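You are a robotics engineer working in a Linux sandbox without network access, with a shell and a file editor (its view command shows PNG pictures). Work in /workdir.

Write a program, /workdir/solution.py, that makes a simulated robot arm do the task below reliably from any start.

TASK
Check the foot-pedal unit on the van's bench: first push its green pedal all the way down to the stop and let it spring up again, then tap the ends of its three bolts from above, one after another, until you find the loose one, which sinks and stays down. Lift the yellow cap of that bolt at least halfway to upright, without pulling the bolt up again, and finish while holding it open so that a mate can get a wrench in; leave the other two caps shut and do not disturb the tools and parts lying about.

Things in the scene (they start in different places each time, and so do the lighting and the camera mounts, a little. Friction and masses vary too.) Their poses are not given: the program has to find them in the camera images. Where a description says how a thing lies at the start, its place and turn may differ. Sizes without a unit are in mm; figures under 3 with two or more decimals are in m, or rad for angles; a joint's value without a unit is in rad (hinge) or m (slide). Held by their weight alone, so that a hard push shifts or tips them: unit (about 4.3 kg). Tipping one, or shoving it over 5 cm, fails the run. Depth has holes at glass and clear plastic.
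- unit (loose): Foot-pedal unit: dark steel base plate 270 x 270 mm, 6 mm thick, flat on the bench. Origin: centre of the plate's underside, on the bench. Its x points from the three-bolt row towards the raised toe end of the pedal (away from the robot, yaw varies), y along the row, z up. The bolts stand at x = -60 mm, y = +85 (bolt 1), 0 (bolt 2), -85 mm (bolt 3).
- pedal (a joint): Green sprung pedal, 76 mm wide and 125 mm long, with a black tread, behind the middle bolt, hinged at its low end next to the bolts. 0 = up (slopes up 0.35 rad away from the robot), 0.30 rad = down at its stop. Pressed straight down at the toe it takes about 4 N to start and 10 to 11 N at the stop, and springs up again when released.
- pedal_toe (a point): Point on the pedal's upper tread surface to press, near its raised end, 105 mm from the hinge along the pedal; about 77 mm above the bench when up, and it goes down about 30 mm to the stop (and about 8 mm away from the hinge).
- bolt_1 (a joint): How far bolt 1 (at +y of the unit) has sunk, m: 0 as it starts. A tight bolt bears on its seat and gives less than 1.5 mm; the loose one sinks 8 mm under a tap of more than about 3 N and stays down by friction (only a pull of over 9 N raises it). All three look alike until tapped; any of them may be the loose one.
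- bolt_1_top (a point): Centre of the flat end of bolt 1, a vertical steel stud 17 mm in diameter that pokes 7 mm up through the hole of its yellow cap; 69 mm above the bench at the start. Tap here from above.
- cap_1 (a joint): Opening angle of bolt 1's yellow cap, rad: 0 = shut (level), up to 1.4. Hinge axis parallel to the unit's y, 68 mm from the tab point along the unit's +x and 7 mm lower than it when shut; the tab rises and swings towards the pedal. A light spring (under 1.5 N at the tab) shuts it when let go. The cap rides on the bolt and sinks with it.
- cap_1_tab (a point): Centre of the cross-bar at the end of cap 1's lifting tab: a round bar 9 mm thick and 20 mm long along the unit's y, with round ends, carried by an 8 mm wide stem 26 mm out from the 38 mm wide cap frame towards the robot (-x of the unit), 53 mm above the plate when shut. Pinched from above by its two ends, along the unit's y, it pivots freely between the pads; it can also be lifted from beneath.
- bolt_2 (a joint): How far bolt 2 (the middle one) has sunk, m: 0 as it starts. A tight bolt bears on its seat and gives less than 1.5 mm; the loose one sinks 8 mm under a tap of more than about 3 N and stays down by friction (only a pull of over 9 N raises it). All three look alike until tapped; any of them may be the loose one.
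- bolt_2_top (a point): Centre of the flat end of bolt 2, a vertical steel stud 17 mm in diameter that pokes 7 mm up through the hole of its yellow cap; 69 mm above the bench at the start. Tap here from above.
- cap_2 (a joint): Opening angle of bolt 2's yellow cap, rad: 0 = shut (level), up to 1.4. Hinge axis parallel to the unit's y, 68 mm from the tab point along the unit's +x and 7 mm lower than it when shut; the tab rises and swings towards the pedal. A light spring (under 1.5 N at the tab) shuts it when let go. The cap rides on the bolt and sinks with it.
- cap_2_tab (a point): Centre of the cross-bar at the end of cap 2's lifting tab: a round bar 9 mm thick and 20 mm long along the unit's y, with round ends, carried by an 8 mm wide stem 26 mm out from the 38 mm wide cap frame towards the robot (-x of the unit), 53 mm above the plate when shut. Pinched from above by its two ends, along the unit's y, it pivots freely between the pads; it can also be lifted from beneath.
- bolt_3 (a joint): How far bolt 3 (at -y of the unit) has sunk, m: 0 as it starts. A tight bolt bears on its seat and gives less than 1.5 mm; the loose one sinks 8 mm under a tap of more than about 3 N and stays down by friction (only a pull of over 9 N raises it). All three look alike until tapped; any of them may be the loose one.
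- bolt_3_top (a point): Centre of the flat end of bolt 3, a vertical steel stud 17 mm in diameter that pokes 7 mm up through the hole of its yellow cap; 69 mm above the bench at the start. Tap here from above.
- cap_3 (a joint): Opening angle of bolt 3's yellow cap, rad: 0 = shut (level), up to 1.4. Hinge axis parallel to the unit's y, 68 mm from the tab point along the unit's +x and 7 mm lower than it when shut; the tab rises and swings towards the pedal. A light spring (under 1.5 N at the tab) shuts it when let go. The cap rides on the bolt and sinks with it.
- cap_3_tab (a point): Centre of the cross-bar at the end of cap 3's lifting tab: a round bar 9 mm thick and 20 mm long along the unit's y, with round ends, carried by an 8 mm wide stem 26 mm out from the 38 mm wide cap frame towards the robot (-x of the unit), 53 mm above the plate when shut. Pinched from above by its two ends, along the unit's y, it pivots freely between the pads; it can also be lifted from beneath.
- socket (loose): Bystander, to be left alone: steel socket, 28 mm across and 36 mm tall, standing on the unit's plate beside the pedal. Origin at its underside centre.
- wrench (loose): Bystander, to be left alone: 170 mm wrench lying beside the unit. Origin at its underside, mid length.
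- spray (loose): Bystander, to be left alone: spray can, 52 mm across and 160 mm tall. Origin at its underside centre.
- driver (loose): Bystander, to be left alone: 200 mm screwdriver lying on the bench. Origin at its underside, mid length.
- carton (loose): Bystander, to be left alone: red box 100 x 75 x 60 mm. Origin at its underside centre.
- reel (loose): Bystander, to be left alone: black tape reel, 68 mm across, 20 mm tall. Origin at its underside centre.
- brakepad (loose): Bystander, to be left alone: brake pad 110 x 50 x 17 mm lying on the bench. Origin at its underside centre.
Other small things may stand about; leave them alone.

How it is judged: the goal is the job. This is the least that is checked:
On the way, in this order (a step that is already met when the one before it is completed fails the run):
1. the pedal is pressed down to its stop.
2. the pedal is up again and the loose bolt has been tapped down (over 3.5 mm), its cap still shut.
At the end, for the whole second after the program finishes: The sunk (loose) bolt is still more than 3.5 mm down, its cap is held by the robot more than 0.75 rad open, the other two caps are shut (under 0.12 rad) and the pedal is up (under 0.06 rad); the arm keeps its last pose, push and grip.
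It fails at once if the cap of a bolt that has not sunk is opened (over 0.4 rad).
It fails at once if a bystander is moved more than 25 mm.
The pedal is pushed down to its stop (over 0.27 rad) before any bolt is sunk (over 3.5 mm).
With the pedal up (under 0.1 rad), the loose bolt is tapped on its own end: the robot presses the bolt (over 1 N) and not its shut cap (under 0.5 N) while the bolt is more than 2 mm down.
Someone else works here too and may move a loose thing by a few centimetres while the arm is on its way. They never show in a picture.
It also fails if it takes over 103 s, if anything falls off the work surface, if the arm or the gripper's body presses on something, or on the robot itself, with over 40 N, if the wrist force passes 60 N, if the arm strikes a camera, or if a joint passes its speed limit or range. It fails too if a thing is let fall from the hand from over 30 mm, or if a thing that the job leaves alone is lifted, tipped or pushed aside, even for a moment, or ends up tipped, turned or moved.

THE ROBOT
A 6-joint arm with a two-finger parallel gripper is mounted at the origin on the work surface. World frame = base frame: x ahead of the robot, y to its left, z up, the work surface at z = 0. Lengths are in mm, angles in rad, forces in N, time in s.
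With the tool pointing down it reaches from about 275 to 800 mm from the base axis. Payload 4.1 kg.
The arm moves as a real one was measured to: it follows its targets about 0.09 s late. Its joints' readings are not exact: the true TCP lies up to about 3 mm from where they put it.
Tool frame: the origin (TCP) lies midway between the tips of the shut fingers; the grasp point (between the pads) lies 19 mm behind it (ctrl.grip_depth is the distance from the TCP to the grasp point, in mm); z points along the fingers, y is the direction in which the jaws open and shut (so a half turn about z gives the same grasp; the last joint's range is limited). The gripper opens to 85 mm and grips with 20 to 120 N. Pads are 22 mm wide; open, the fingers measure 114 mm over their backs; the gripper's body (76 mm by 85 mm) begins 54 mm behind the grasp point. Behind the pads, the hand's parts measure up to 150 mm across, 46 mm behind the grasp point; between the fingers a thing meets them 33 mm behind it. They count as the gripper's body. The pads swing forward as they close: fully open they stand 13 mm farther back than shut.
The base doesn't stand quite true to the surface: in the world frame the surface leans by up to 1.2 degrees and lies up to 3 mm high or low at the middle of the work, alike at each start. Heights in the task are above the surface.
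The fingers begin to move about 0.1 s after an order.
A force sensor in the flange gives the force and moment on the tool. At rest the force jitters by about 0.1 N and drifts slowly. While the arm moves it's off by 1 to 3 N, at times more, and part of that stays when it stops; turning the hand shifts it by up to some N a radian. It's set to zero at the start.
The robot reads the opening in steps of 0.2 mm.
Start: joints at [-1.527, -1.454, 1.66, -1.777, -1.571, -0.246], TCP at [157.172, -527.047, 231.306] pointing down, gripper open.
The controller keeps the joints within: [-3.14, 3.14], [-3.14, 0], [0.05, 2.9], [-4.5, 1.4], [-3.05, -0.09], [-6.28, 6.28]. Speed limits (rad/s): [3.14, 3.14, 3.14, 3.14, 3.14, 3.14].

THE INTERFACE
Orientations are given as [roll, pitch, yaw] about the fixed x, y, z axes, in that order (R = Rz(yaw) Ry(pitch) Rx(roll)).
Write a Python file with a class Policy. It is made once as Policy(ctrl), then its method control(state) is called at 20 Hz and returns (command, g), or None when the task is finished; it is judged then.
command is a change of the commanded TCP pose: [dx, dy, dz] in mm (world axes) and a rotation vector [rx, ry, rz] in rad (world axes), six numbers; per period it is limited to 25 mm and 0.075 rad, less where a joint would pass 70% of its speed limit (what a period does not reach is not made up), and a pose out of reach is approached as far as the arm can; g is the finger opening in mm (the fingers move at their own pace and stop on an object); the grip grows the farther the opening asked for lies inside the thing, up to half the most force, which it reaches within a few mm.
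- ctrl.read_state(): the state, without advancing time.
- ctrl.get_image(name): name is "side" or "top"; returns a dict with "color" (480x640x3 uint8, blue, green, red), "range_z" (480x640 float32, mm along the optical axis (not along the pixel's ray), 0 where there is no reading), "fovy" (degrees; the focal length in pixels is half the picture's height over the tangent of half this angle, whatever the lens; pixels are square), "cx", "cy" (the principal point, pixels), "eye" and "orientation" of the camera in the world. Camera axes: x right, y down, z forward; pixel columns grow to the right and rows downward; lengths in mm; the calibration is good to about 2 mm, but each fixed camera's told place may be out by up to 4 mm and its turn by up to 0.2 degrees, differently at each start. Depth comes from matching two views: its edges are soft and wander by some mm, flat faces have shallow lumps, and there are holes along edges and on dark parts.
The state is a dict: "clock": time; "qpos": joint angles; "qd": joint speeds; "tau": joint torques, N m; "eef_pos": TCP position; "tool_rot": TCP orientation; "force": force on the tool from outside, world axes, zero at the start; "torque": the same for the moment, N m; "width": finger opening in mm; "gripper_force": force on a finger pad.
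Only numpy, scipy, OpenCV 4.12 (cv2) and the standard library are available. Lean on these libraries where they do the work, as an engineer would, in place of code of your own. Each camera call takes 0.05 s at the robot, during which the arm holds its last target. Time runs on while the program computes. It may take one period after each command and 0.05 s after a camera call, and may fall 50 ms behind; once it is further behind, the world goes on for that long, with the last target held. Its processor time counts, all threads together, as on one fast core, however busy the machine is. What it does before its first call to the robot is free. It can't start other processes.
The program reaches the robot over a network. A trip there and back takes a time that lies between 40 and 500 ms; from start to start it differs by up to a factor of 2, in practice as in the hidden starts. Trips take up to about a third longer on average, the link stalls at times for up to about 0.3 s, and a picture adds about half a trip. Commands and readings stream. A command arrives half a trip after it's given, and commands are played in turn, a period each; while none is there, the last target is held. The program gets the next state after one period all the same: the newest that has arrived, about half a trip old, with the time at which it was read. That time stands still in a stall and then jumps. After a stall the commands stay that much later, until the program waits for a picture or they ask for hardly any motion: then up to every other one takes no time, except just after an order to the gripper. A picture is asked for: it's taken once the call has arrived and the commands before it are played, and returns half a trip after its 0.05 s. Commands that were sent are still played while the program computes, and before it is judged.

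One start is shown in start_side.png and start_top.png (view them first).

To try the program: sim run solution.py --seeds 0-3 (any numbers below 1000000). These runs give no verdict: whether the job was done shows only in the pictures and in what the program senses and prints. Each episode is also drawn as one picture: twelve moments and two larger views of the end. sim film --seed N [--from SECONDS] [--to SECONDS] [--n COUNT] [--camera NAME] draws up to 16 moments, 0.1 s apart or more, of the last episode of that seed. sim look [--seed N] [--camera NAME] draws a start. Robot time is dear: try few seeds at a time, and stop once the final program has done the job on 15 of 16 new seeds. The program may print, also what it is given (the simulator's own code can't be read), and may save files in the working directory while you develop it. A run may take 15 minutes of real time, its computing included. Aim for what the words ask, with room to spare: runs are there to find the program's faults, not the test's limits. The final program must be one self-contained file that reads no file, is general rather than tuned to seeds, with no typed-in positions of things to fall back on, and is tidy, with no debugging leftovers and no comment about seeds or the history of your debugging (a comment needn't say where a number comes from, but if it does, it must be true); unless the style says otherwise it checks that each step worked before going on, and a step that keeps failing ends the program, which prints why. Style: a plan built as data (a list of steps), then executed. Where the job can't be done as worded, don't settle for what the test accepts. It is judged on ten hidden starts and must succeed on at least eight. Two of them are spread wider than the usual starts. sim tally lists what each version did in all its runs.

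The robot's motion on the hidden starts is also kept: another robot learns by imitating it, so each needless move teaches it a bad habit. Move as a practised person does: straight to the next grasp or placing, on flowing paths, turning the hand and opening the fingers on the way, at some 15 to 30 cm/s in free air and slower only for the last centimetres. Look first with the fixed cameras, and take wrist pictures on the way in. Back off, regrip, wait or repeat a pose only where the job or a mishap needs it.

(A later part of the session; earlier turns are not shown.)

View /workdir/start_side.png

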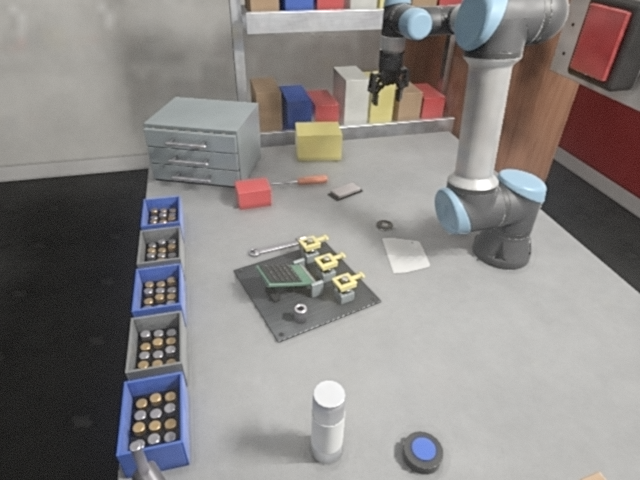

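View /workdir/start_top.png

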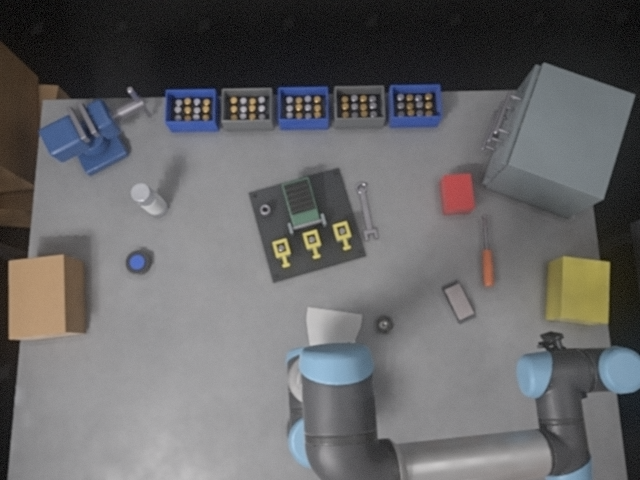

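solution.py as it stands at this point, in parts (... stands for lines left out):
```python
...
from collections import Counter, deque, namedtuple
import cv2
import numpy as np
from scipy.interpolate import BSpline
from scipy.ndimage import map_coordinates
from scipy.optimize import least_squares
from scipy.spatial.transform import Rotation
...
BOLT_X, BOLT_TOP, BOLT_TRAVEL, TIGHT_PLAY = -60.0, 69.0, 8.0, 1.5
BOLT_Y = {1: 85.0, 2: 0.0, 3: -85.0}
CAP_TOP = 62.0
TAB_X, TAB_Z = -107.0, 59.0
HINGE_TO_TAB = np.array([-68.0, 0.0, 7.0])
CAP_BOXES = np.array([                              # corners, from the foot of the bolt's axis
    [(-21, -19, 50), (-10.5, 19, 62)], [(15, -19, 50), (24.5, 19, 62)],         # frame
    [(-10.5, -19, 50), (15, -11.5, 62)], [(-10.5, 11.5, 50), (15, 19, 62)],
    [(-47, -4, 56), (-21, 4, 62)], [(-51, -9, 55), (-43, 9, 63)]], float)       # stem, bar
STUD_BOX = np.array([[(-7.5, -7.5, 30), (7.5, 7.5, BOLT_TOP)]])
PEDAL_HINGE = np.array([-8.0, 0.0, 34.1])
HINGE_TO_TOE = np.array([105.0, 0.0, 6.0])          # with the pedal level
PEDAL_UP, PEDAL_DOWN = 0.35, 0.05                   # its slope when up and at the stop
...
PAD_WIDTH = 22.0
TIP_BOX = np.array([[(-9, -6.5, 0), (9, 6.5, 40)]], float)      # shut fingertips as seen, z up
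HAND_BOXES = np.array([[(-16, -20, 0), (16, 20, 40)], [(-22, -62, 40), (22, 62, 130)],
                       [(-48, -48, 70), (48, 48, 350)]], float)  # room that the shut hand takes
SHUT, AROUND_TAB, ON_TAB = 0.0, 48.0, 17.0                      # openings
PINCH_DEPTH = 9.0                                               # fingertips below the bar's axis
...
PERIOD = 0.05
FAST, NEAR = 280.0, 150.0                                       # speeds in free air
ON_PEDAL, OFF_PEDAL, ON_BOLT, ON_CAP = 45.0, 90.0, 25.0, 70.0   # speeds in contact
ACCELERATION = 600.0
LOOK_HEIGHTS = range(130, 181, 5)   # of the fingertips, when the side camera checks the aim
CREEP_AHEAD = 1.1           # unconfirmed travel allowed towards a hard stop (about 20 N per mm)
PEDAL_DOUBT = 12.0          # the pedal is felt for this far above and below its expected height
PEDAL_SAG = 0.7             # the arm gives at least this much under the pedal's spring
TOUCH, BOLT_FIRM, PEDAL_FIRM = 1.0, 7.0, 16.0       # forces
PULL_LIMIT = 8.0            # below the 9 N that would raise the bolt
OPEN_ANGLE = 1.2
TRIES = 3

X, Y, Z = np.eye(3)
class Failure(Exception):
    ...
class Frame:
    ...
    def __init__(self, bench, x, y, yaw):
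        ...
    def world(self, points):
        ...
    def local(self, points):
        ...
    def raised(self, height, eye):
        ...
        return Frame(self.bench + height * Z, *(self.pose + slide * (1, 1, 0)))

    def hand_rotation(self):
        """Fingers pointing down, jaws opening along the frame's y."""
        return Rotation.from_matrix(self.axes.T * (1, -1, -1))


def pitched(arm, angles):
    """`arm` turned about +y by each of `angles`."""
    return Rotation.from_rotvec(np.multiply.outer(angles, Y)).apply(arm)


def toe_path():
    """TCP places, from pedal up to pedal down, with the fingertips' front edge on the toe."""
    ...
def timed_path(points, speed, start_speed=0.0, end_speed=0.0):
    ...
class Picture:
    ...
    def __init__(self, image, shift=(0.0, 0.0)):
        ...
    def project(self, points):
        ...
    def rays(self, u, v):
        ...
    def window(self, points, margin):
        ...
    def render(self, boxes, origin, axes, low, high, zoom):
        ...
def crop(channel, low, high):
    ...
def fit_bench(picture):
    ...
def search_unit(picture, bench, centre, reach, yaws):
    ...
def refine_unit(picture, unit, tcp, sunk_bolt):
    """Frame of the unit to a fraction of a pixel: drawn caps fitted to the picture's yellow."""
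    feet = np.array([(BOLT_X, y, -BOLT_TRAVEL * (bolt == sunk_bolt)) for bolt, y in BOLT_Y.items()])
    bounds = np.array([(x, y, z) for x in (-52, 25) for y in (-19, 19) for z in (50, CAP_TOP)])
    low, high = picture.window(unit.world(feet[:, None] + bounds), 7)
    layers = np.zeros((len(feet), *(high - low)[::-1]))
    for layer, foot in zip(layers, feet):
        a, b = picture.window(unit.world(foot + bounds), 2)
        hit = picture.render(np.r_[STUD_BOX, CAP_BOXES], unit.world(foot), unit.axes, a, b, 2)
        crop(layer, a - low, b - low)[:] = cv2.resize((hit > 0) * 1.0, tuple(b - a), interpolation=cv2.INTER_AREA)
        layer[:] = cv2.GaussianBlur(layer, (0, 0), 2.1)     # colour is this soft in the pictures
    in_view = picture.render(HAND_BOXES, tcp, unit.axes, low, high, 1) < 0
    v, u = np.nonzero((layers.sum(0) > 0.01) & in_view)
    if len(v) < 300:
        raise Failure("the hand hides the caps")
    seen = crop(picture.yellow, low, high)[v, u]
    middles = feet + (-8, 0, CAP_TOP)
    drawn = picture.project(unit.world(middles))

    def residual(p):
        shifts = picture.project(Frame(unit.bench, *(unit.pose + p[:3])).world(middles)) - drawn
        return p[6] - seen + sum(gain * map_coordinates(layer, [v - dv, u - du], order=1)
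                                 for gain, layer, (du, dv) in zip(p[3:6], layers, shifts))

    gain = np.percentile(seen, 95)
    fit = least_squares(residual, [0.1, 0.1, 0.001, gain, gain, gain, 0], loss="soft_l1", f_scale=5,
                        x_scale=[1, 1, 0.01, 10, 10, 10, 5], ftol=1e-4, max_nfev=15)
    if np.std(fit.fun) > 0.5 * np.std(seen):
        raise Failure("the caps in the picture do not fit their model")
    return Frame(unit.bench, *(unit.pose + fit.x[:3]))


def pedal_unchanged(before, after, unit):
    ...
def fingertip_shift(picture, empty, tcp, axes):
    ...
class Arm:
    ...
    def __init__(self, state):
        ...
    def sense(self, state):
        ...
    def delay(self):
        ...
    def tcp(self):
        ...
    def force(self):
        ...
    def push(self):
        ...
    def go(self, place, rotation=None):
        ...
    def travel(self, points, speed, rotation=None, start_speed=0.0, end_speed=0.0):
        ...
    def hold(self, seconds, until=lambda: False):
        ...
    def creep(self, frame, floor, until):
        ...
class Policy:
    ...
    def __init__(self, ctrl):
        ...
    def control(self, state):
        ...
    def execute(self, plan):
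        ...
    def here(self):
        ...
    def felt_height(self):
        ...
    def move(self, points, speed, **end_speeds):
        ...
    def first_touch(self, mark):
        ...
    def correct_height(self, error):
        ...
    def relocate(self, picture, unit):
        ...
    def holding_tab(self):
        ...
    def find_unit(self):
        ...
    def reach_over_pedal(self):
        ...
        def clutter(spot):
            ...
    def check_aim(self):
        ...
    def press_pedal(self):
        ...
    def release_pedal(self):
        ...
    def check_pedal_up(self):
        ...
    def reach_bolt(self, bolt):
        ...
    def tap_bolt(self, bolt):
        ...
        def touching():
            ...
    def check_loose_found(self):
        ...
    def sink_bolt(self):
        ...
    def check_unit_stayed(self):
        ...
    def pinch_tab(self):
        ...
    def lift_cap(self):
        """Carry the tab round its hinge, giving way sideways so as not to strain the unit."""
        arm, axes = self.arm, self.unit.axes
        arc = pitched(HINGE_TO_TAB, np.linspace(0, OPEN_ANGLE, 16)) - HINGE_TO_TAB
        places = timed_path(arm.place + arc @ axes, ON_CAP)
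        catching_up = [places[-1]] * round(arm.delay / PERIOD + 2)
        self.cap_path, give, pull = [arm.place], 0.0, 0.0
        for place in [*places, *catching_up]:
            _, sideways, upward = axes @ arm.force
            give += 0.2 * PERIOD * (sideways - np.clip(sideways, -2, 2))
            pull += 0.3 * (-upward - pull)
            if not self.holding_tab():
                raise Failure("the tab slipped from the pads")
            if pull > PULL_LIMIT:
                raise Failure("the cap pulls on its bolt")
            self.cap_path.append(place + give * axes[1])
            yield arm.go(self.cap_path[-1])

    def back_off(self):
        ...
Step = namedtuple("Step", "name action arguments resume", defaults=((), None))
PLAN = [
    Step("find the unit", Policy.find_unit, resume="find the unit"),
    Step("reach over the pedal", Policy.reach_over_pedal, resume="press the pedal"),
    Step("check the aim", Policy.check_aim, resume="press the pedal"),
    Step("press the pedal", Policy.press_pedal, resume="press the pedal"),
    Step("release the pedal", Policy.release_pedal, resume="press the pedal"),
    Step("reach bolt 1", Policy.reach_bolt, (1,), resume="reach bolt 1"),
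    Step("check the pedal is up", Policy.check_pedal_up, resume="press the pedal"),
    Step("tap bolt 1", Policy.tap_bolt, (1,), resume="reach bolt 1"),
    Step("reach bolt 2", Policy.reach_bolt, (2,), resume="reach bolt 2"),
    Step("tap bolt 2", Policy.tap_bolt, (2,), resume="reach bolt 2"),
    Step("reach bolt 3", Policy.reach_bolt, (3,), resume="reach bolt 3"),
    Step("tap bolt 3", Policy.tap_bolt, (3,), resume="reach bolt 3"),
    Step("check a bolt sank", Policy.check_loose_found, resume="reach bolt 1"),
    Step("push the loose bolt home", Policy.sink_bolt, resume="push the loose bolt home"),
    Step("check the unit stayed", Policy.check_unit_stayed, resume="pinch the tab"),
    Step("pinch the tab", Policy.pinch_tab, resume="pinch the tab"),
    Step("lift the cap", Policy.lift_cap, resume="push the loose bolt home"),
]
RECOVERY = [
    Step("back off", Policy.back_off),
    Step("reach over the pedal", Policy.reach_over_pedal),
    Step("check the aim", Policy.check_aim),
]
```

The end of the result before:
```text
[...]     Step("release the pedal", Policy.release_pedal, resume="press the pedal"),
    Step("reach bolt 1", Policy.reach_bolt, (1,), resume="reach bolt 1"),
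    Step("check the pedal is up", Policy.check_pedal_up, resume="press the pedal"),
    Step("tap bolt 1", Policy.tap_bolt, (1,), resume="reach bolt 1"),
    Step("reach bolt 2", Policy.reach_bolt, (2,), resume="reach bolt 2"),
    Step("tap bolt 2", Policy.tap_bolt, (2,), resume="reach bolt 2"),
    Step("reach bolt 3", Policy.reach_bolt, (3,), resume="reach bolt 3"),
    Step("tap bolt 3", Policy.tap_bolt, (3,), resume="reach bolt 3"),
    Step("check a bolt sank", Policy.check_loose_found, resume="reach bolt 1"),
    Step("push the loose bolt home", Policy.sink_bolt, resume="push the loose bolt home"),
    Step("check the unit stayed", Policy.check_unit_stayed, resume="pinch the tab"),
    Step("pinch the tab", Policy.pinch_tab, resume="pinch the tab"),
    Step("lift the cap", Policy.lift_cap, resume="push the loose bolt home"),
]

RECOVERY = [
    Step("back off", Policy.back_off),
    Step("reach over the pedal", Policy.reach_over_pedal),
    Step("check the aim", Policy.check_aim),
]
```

```bash
cd /workdir; python3 - <<'E'
s=open('solution.py').read()
def rep(a,b):
    global s
    assert s.count(a)==1,a
    s=s.replace(a,b)
rep('''def pitched(arm, angles):
    """`arm` turned''','''def pitched(lever, angles):
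    """`lever` turned''')
rep(".apply(arm)",".apply(lever)")
rep("# the arm gives at least this much under the pedal's spring","# allowance for the arm giving way under the pedal's spring")
rep("    middles = feet + (-8, 0, CAP_TOP)\n","    middles = feet + CAP_BOXES.mean((0, 1))\n")
rep('''    def residual(p):
''','''    def residual(p):        # p: change of pose, each cap's yellowness, the ground's yellowness
''')
rep("            give += 0.2 * PERIOD * (sideways - np.clip(sideways, -2, 2))\n            pull += 0.3 * (-upward - pull)\n",
    "            give += 0.2 * PERIOD * (sideways - np.clip(sideways, -2, 2))    # 0.2 mm/s per N over 2 N\n            pull += 0.3 * (-upward - pull)                                  # smoothed\n")
open('solution.py','w').write(s)
E
sim run solution.py --seeds 100-107
```

```text
seed 100: ran (18.88 s, 0.07 s of it while the program computed)
  peaks (forces smoothed over 0.04 s; joint_speed as a share of its limit): {'wrist_N': 25.62, 'joint_speed': 0.19}
  printed:
    Done: bolt 3 is loose and its cap is held open.
seed 101: ran (16.35 s, 0.08 s of it while the program computed)
  peaks (forces smoothed over 0.04 s; joint_speed as a share of its limit): {'wrist_N': 24.88, 'joint_speed': 0.26}
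  printed:
    Done: bolt 1 is loose and its cap is held open.
seed 102: ran (16.82 s, 0.09 s of it while the program computed)
  peaks (forces smoothed over 0.04 s; joint_speed as a share of its limit): {'wrist_N': 25.23, 'joint_speed': 0.19}
  printed:
    Done: bolt 1 is loose and its cap is held open.
seed 103: ran (17.95 s, 0.08 s of it while the program computed)
  peaks (forces smoothed over 0.04 s; joint_speed as a share of its limit): {'wrist_N': 27.23, 'joint_speed': 0.26}
  printed:
    Done: bolt 3 is loose and its cap is held open.
seed 104: ran (15.98 s, 0.07 s of it while the program computed)
  peaks (forces smoothed over 0.04 s; joint_speed as a share of its limit): {'wrist_N': 24.21, 'joint_speed': 0.18}
  printed:
    Done: bolt 1 is loose and its cap is held open.
seed 105: ran (17.39 s, 0.07 s of it while the program computed)
  peaks (forces smoothed over 0.04 s; joint_speed as a share of its limit): {'wrist_N': 24.29, 'joint_speed': 0.23}
  printed:
    Done: bolt 2 is loose and its cap is held open.
seed 106: ran (16.53 s, 0.08 s of it while the program computed)
  peaks (forces smoothed over 0.04 s; joint_speed as a share of its limit): {'wrist_N': 26.47, 'joint_speed': 0.24}
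  printed:
    Done: bolt 1 is loose and its cap is held open.
seed 107: ran (20.82 s, 0.08 s of it while the program computed)
  peaks (forces smoothed over 0.04 s; joint_speed as a share of its limit): {'wrist_N': 31.98, 'joint_speed': 0.2}
  printed:
    Done: bolt 3 is loose and its cap is held open.
seed 100 drawn, picture: /workdir/pics/film_25_100.png
seed 101 drawn, picture: /workdir/pics/film_25_101.png
seed 102 drawn, picture: /workdir/pics/film_25_102.png
seed 103 drawn, picture: /workdir/pics/film_25_103.png
seed 104 drawn, picture: /workdir/pics/film_25_104.png
seed 105 drawn, picture: /workdir/pics/film_25_105.png
seed 106 drawn, picture: /workdir/pics/film_25_106.png
seed 107 drawn, picture: /workdir/pics/film_25_107.png
8 run
```

View /workdir/pics/film_25_107.png

```bash
cd /workdir; sim run solution.py --seeds 108-115; sim tally | tail -4
```

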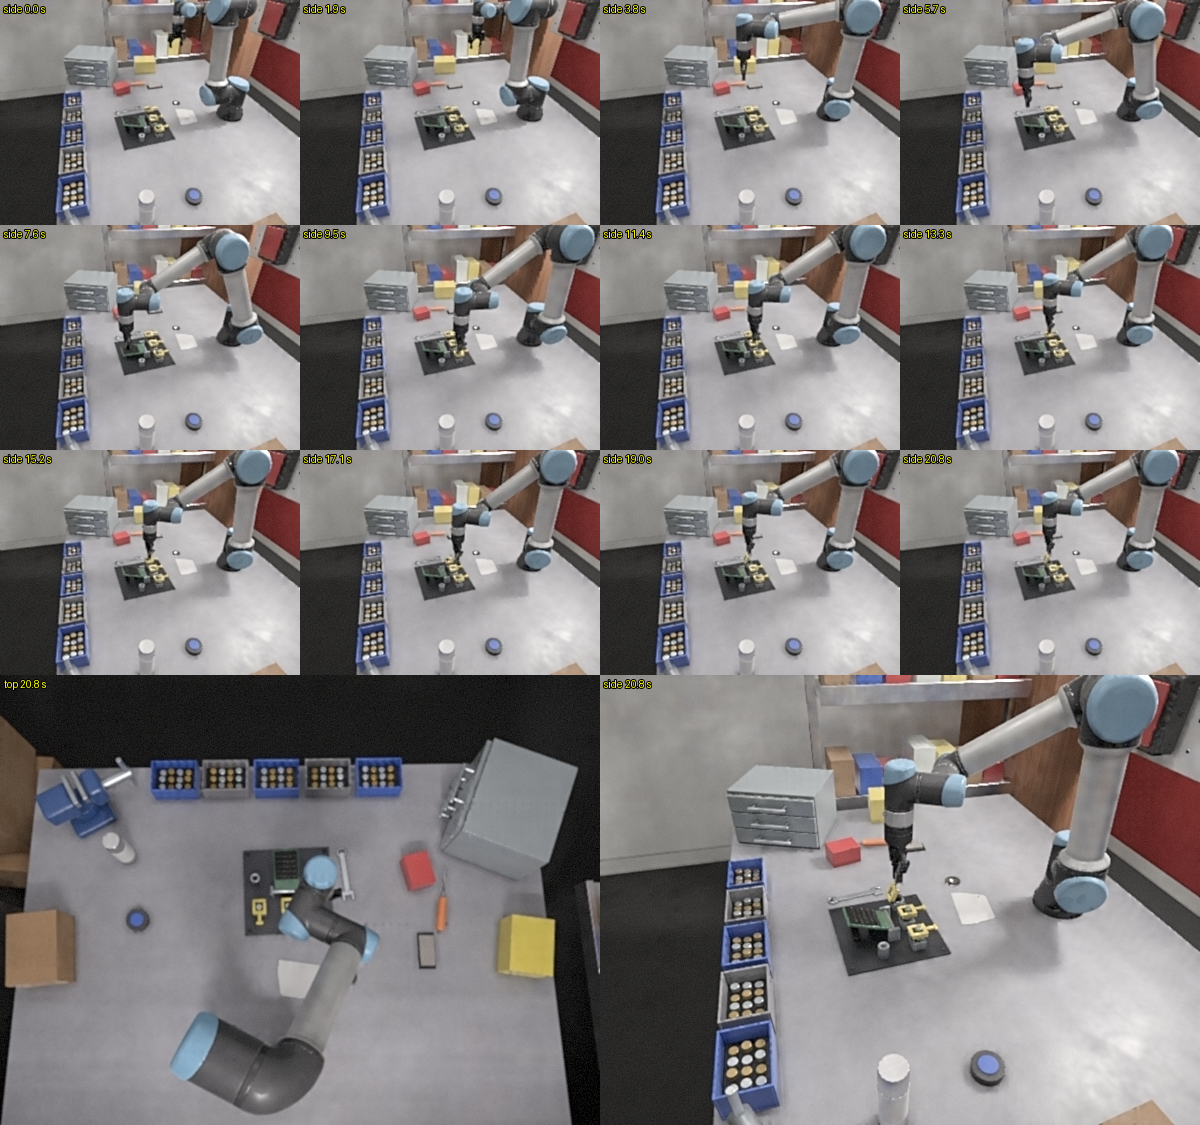

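```text
seed 108: ran (20.63 s, 0.08 s of it while the program computed)
  peaks (forces smoothed over 0.04 s; joint_speed as a share of its limit): {'wrist_N': 26.43, 'joint_speed': 0.19}
  printed:
    Done: bolt 3 is loose and its cap is held open.
seed 109: ran (19.03 s, 0.1 s of it while the program computed)
  peaks (forces smoothed over 0.04 s; joint_speed as a share of its limit): {'wrist_N': 25.08, 'joint_speed': 0.22}
  printed:
    Done: bolt 3 is loose and its cap is held open.
seed 110: ran (15.92 s, 0.09 s of it while the program computed)
  peaks (forces smoothed over 0.04 s; joint_speed as a share of its limit): {'wrist_N': 23.87, 'joint_speed': 0.22}
  printed:
    Done: bolt 1 is loose and its cap is held open.
seed 111: ran (15.91 s, 0.09 s of it while the program computed)
  peaks (forces smoothed over 0.04 s; joint_speed as a share of its limit): {'wrist_N': 26.8, 'joint_speed': 0.22}
  printed:
    Done: bolt 1 is loose and its cap is held open.
seed 112: ran (16.78 s, 0.07 s of it while the program computed)
  peaks (forces smoothed over 0.04 s; joint_speed as a share of its limit): {'wrist_N': 24.39, 'joint_speed': 0.19}
  printed:
    Done: bolt 1 is loose and its cap is held open.
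seed 113: ran (15.34 s, 0.09 s of it while the program computed)
  peaks (forces smoothed over 0.04 s; joint_speed as a share of its limit): {'wrist_N': 35.71, 'joint_speed': 0.25}
  printed:
    Done: bolt 2 is loose and its cap is held open.
seed 114: ran (19.47 s, 0.08 s of it while the program computed)
  peaks (forces smoothed over 0.04 s; joint_speed as a share of its limit): {'wrist_N': 24.84, 'joint_speed': 0.23}
  printed:
    Done: bolt 3 is loose and its cap is held open.
seed 115: ran (15.52 s, 0.08 s of it while the program computed)
  peaks (forces smoothed over 0.04 s; joint_speed as a share of its limit): {'wrist_N': 26.27, 'joint_speed': 0.25}
  printed:
    Done: bolt 1 is loose and its cap is held open.
seed 108 drawn, picture: /workdir/pics/film_33_108.png
seed 109 drawn, picture: /workdir/pics/film_33_109.png
seed 110 drawn, picture: /workdir/pics/film_33_110.png
seed 111 drawn, picture: /workdir/pics/film_33_111.png
seed 112 drawn, picture: /workdir/pics/film_33_112.png
seed 113 drawn, picture: /workdir/pics/film_33_113.png
seed 114 drawn, picture: /workdir/pics/film_33_114.png
seed 115 drawn, picture: /workdir/pics/film_33_115.png
8 run
version 5, dev.py: 6 runs, on seeds 4-9; peak wrist force 32 N, highest fall 0 mm, largest shift of a thing to be left alone 1 mm
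version 6, injA.py: 1 runs, on seeds 10; peak wrist force 58 N, highest fall 0 mm, largest shift of a thing to be left alone 1 mm
version 7, injB.py: 1 runs, on seeds 11; peak wrist force 26 N, highest fall 0 mm, largest shift of a thing to be left alone 0 mm
version 8, solution.py as it stands: 16 runs, on seeds 100-115; peak wrist force 36 N, highest fall 0 mm, largest shift of a thing to be left alone 3 mm
```

```bash
cd /workdir; cat > mont.py <<'E'
import cv2,glob,numpy as np
out=[];dif=[]
for s in range(100,116):
    a=cv2.imread(glob.glob('pics/film_*_%d.png'%s)[0]);b=a[675:,600:].astype(np.float32)
    y=np.minimum(b[...,1],b[...,2])-b[...,0];y[:185]=0;y[360:]=0;y[:,:215]=0;y[:,400:]=0
    v,u=np.nonzero(y>45);cu,cv=int(np.median(u))-15,int(np.median(v))
    c=cv2.resize(a[675:,600:][cv-60:cv+60,cu-70:cu+70],None,fx=3.3,fy=3.3,interpolation=cv2.INTER_CUBIC);cv2.putText(c,str(s),(5,22),0,.8,(0,0,255),2);out.append(c)
    A,B=a[:225,:300,1],a[450:675,900:,1];d=cv2.resize(np.dstack([A,A,B])[60:225,60:230],None,fx=2.6,fy=2.6,interpolation=cv2.INTER_CUBIC);cv2.putText(d,str(s),(5,22),0,.8,(0,0,255),2);dif.append(d)
for n,o in(('a',out),('b',dif)): cv2.imwrite('pics/%s.png'%n,np.vstack([np.hstack(o[i:i+4]) for i in range(0,16,4)]))
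E
python3 mont.py
```

View /workdir/pics/a.png

View /workdir/pics/b.png

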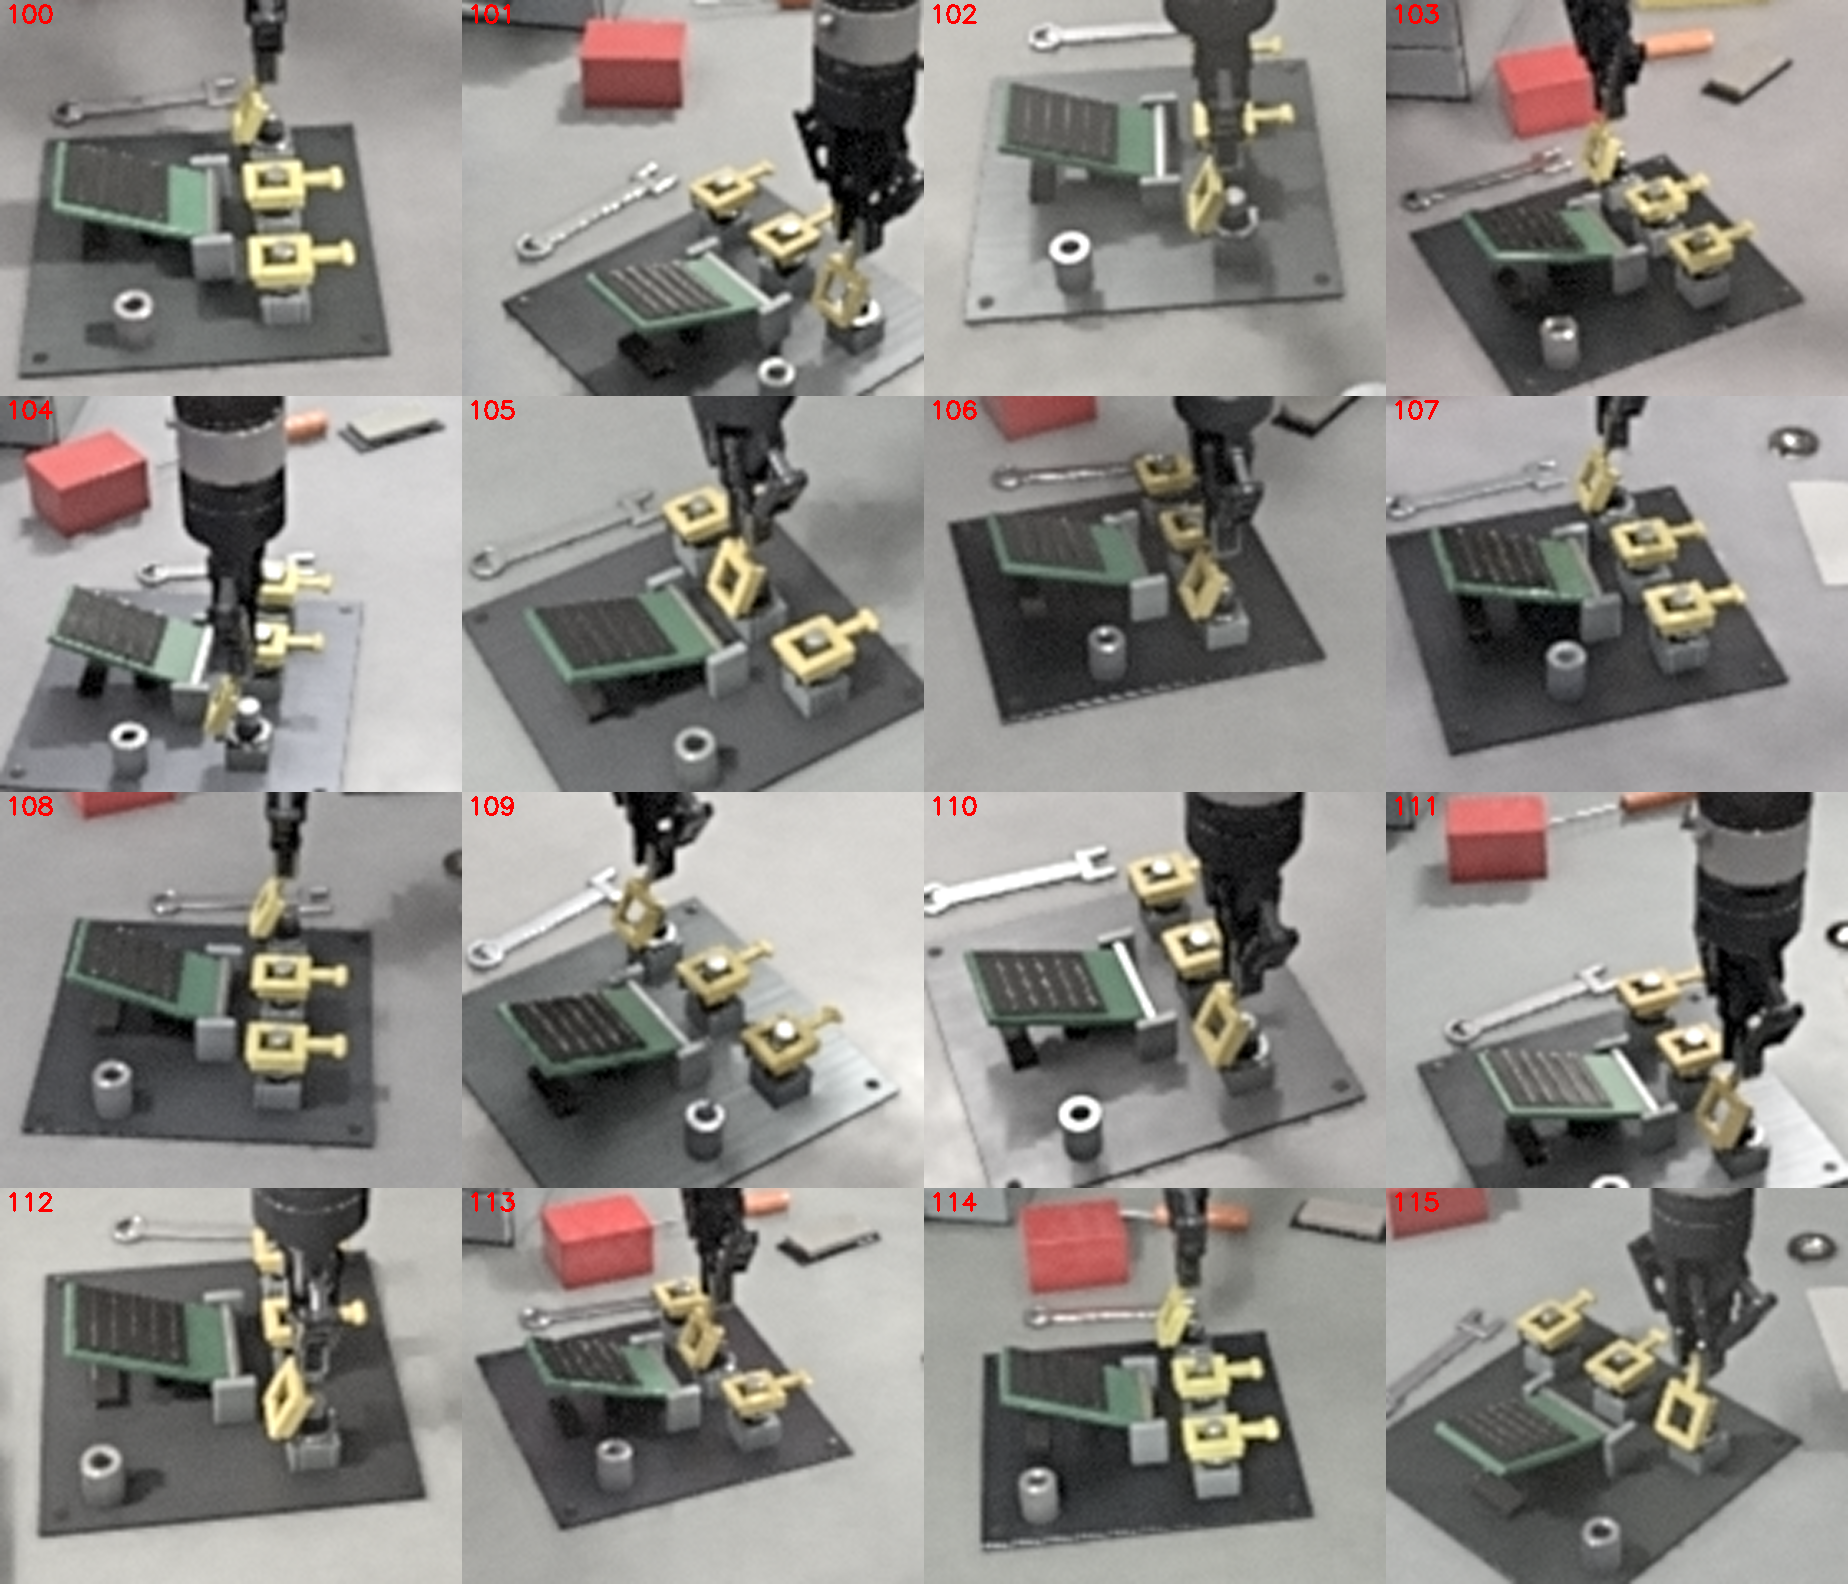

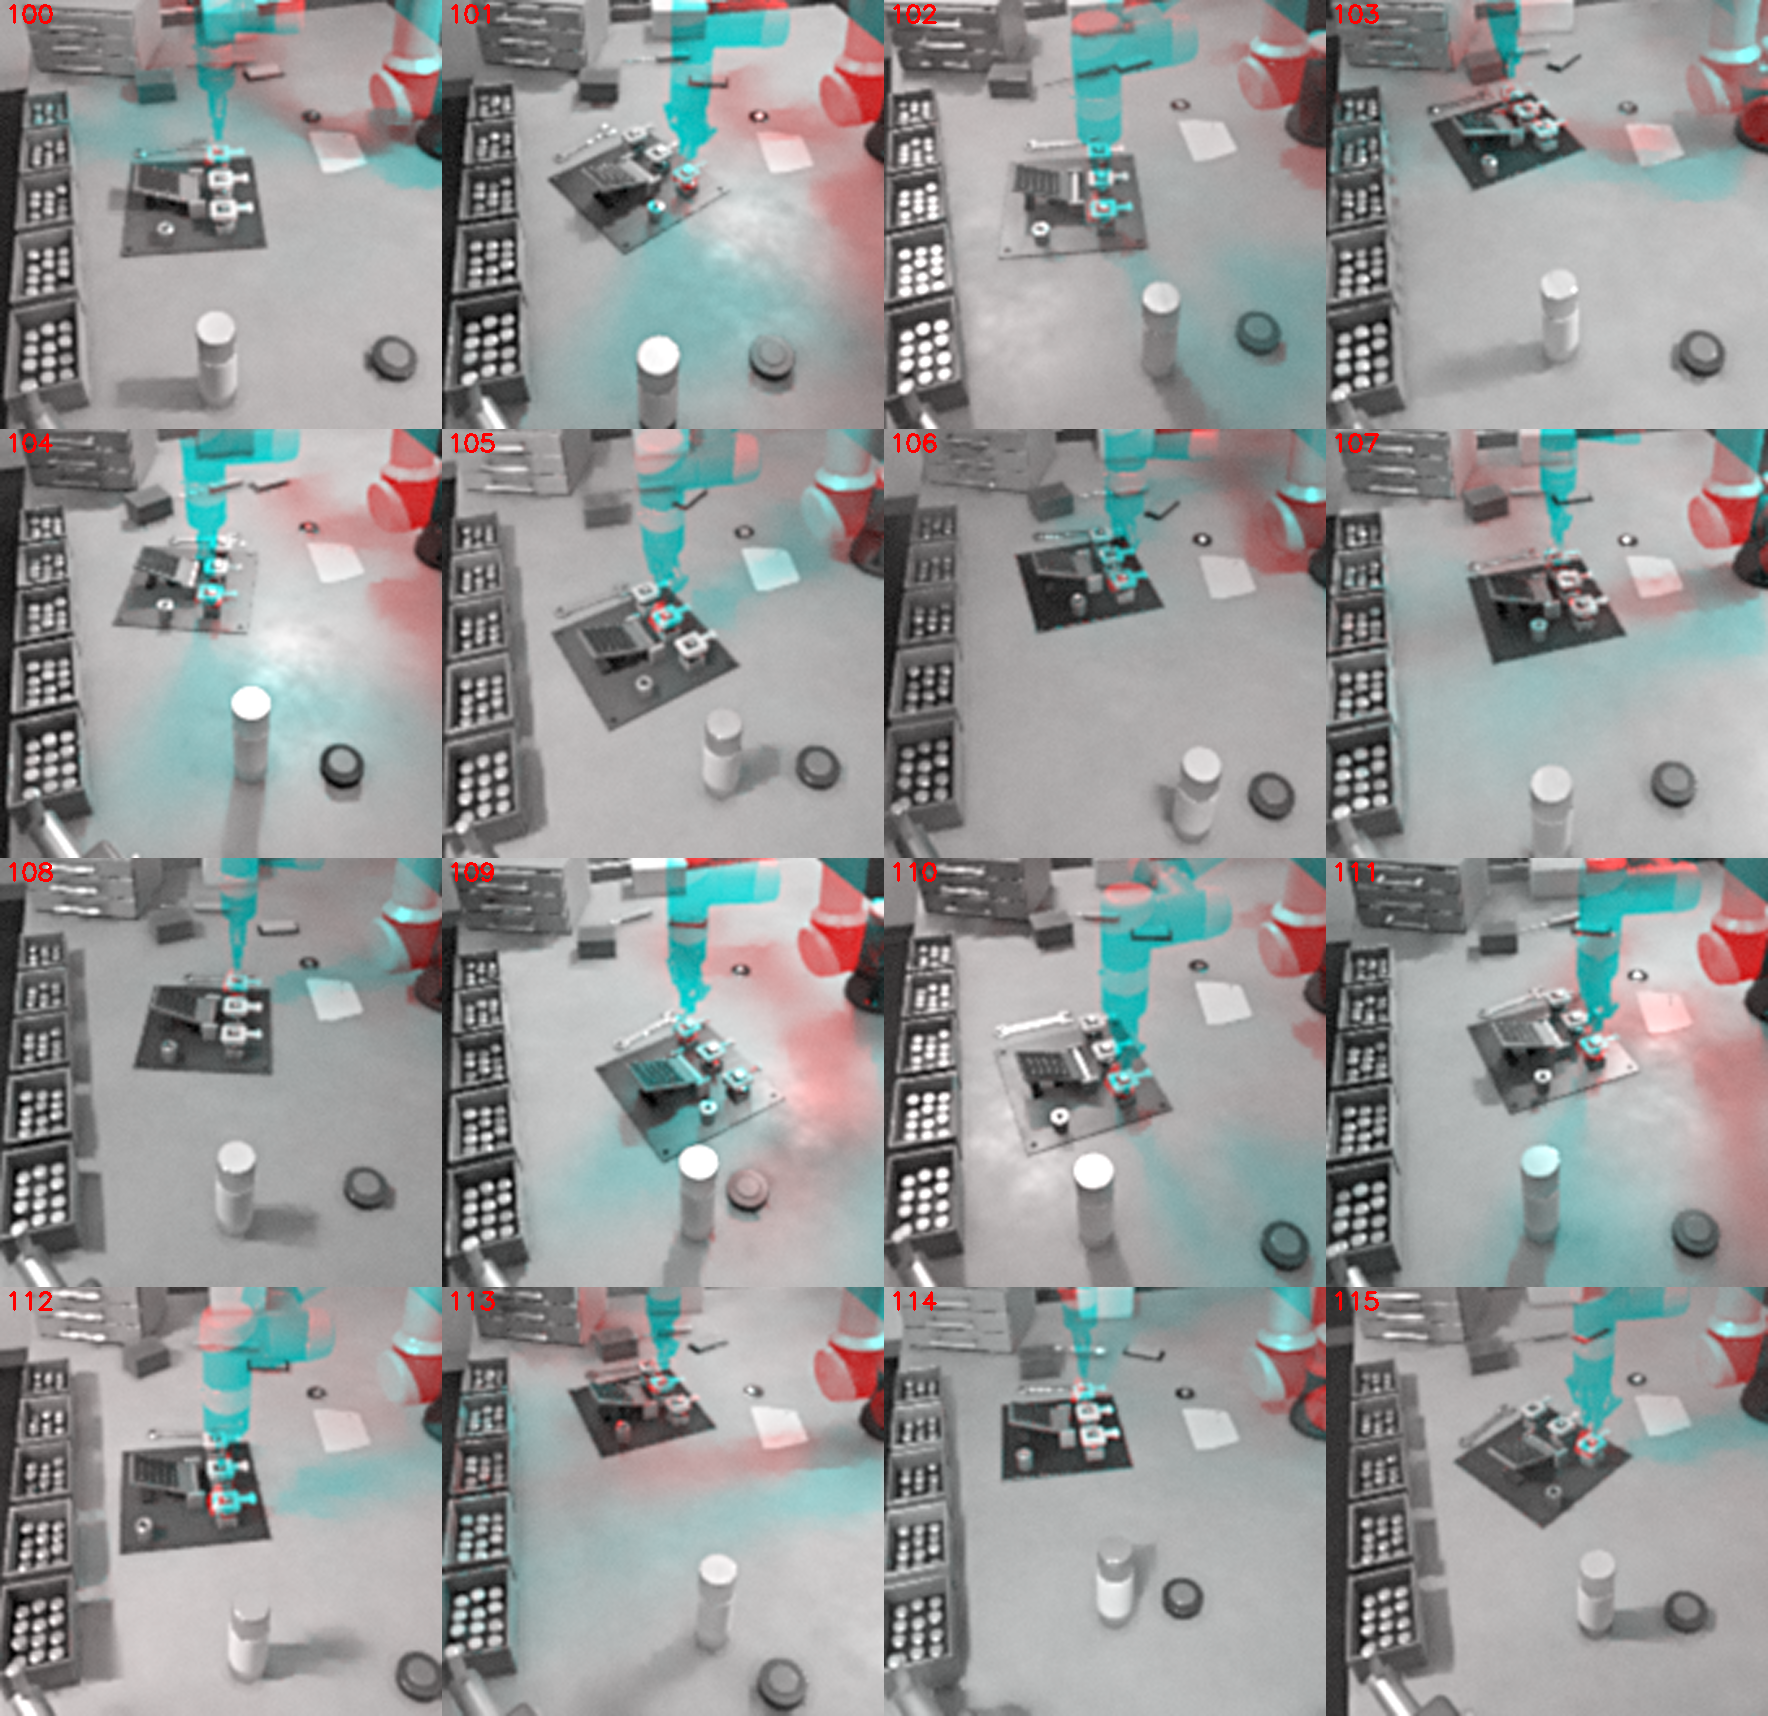

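```bash
cd /workdir; rm -rf data __pycache__ an?.py t?.py core.py exp1*.py dev*.py inj*.py dump.py pics.py view.py probe.py mont.py; ls; sim tally | tail -1
```

```text
pics
solution.py
start_side.png
start_top.png
version 8, solution.py as it stands: 16 runs, on seeds 100-115; peak wrist force 36 N, highest fall 0 mm, largest shift of a thing to be left alone 3 mm
```

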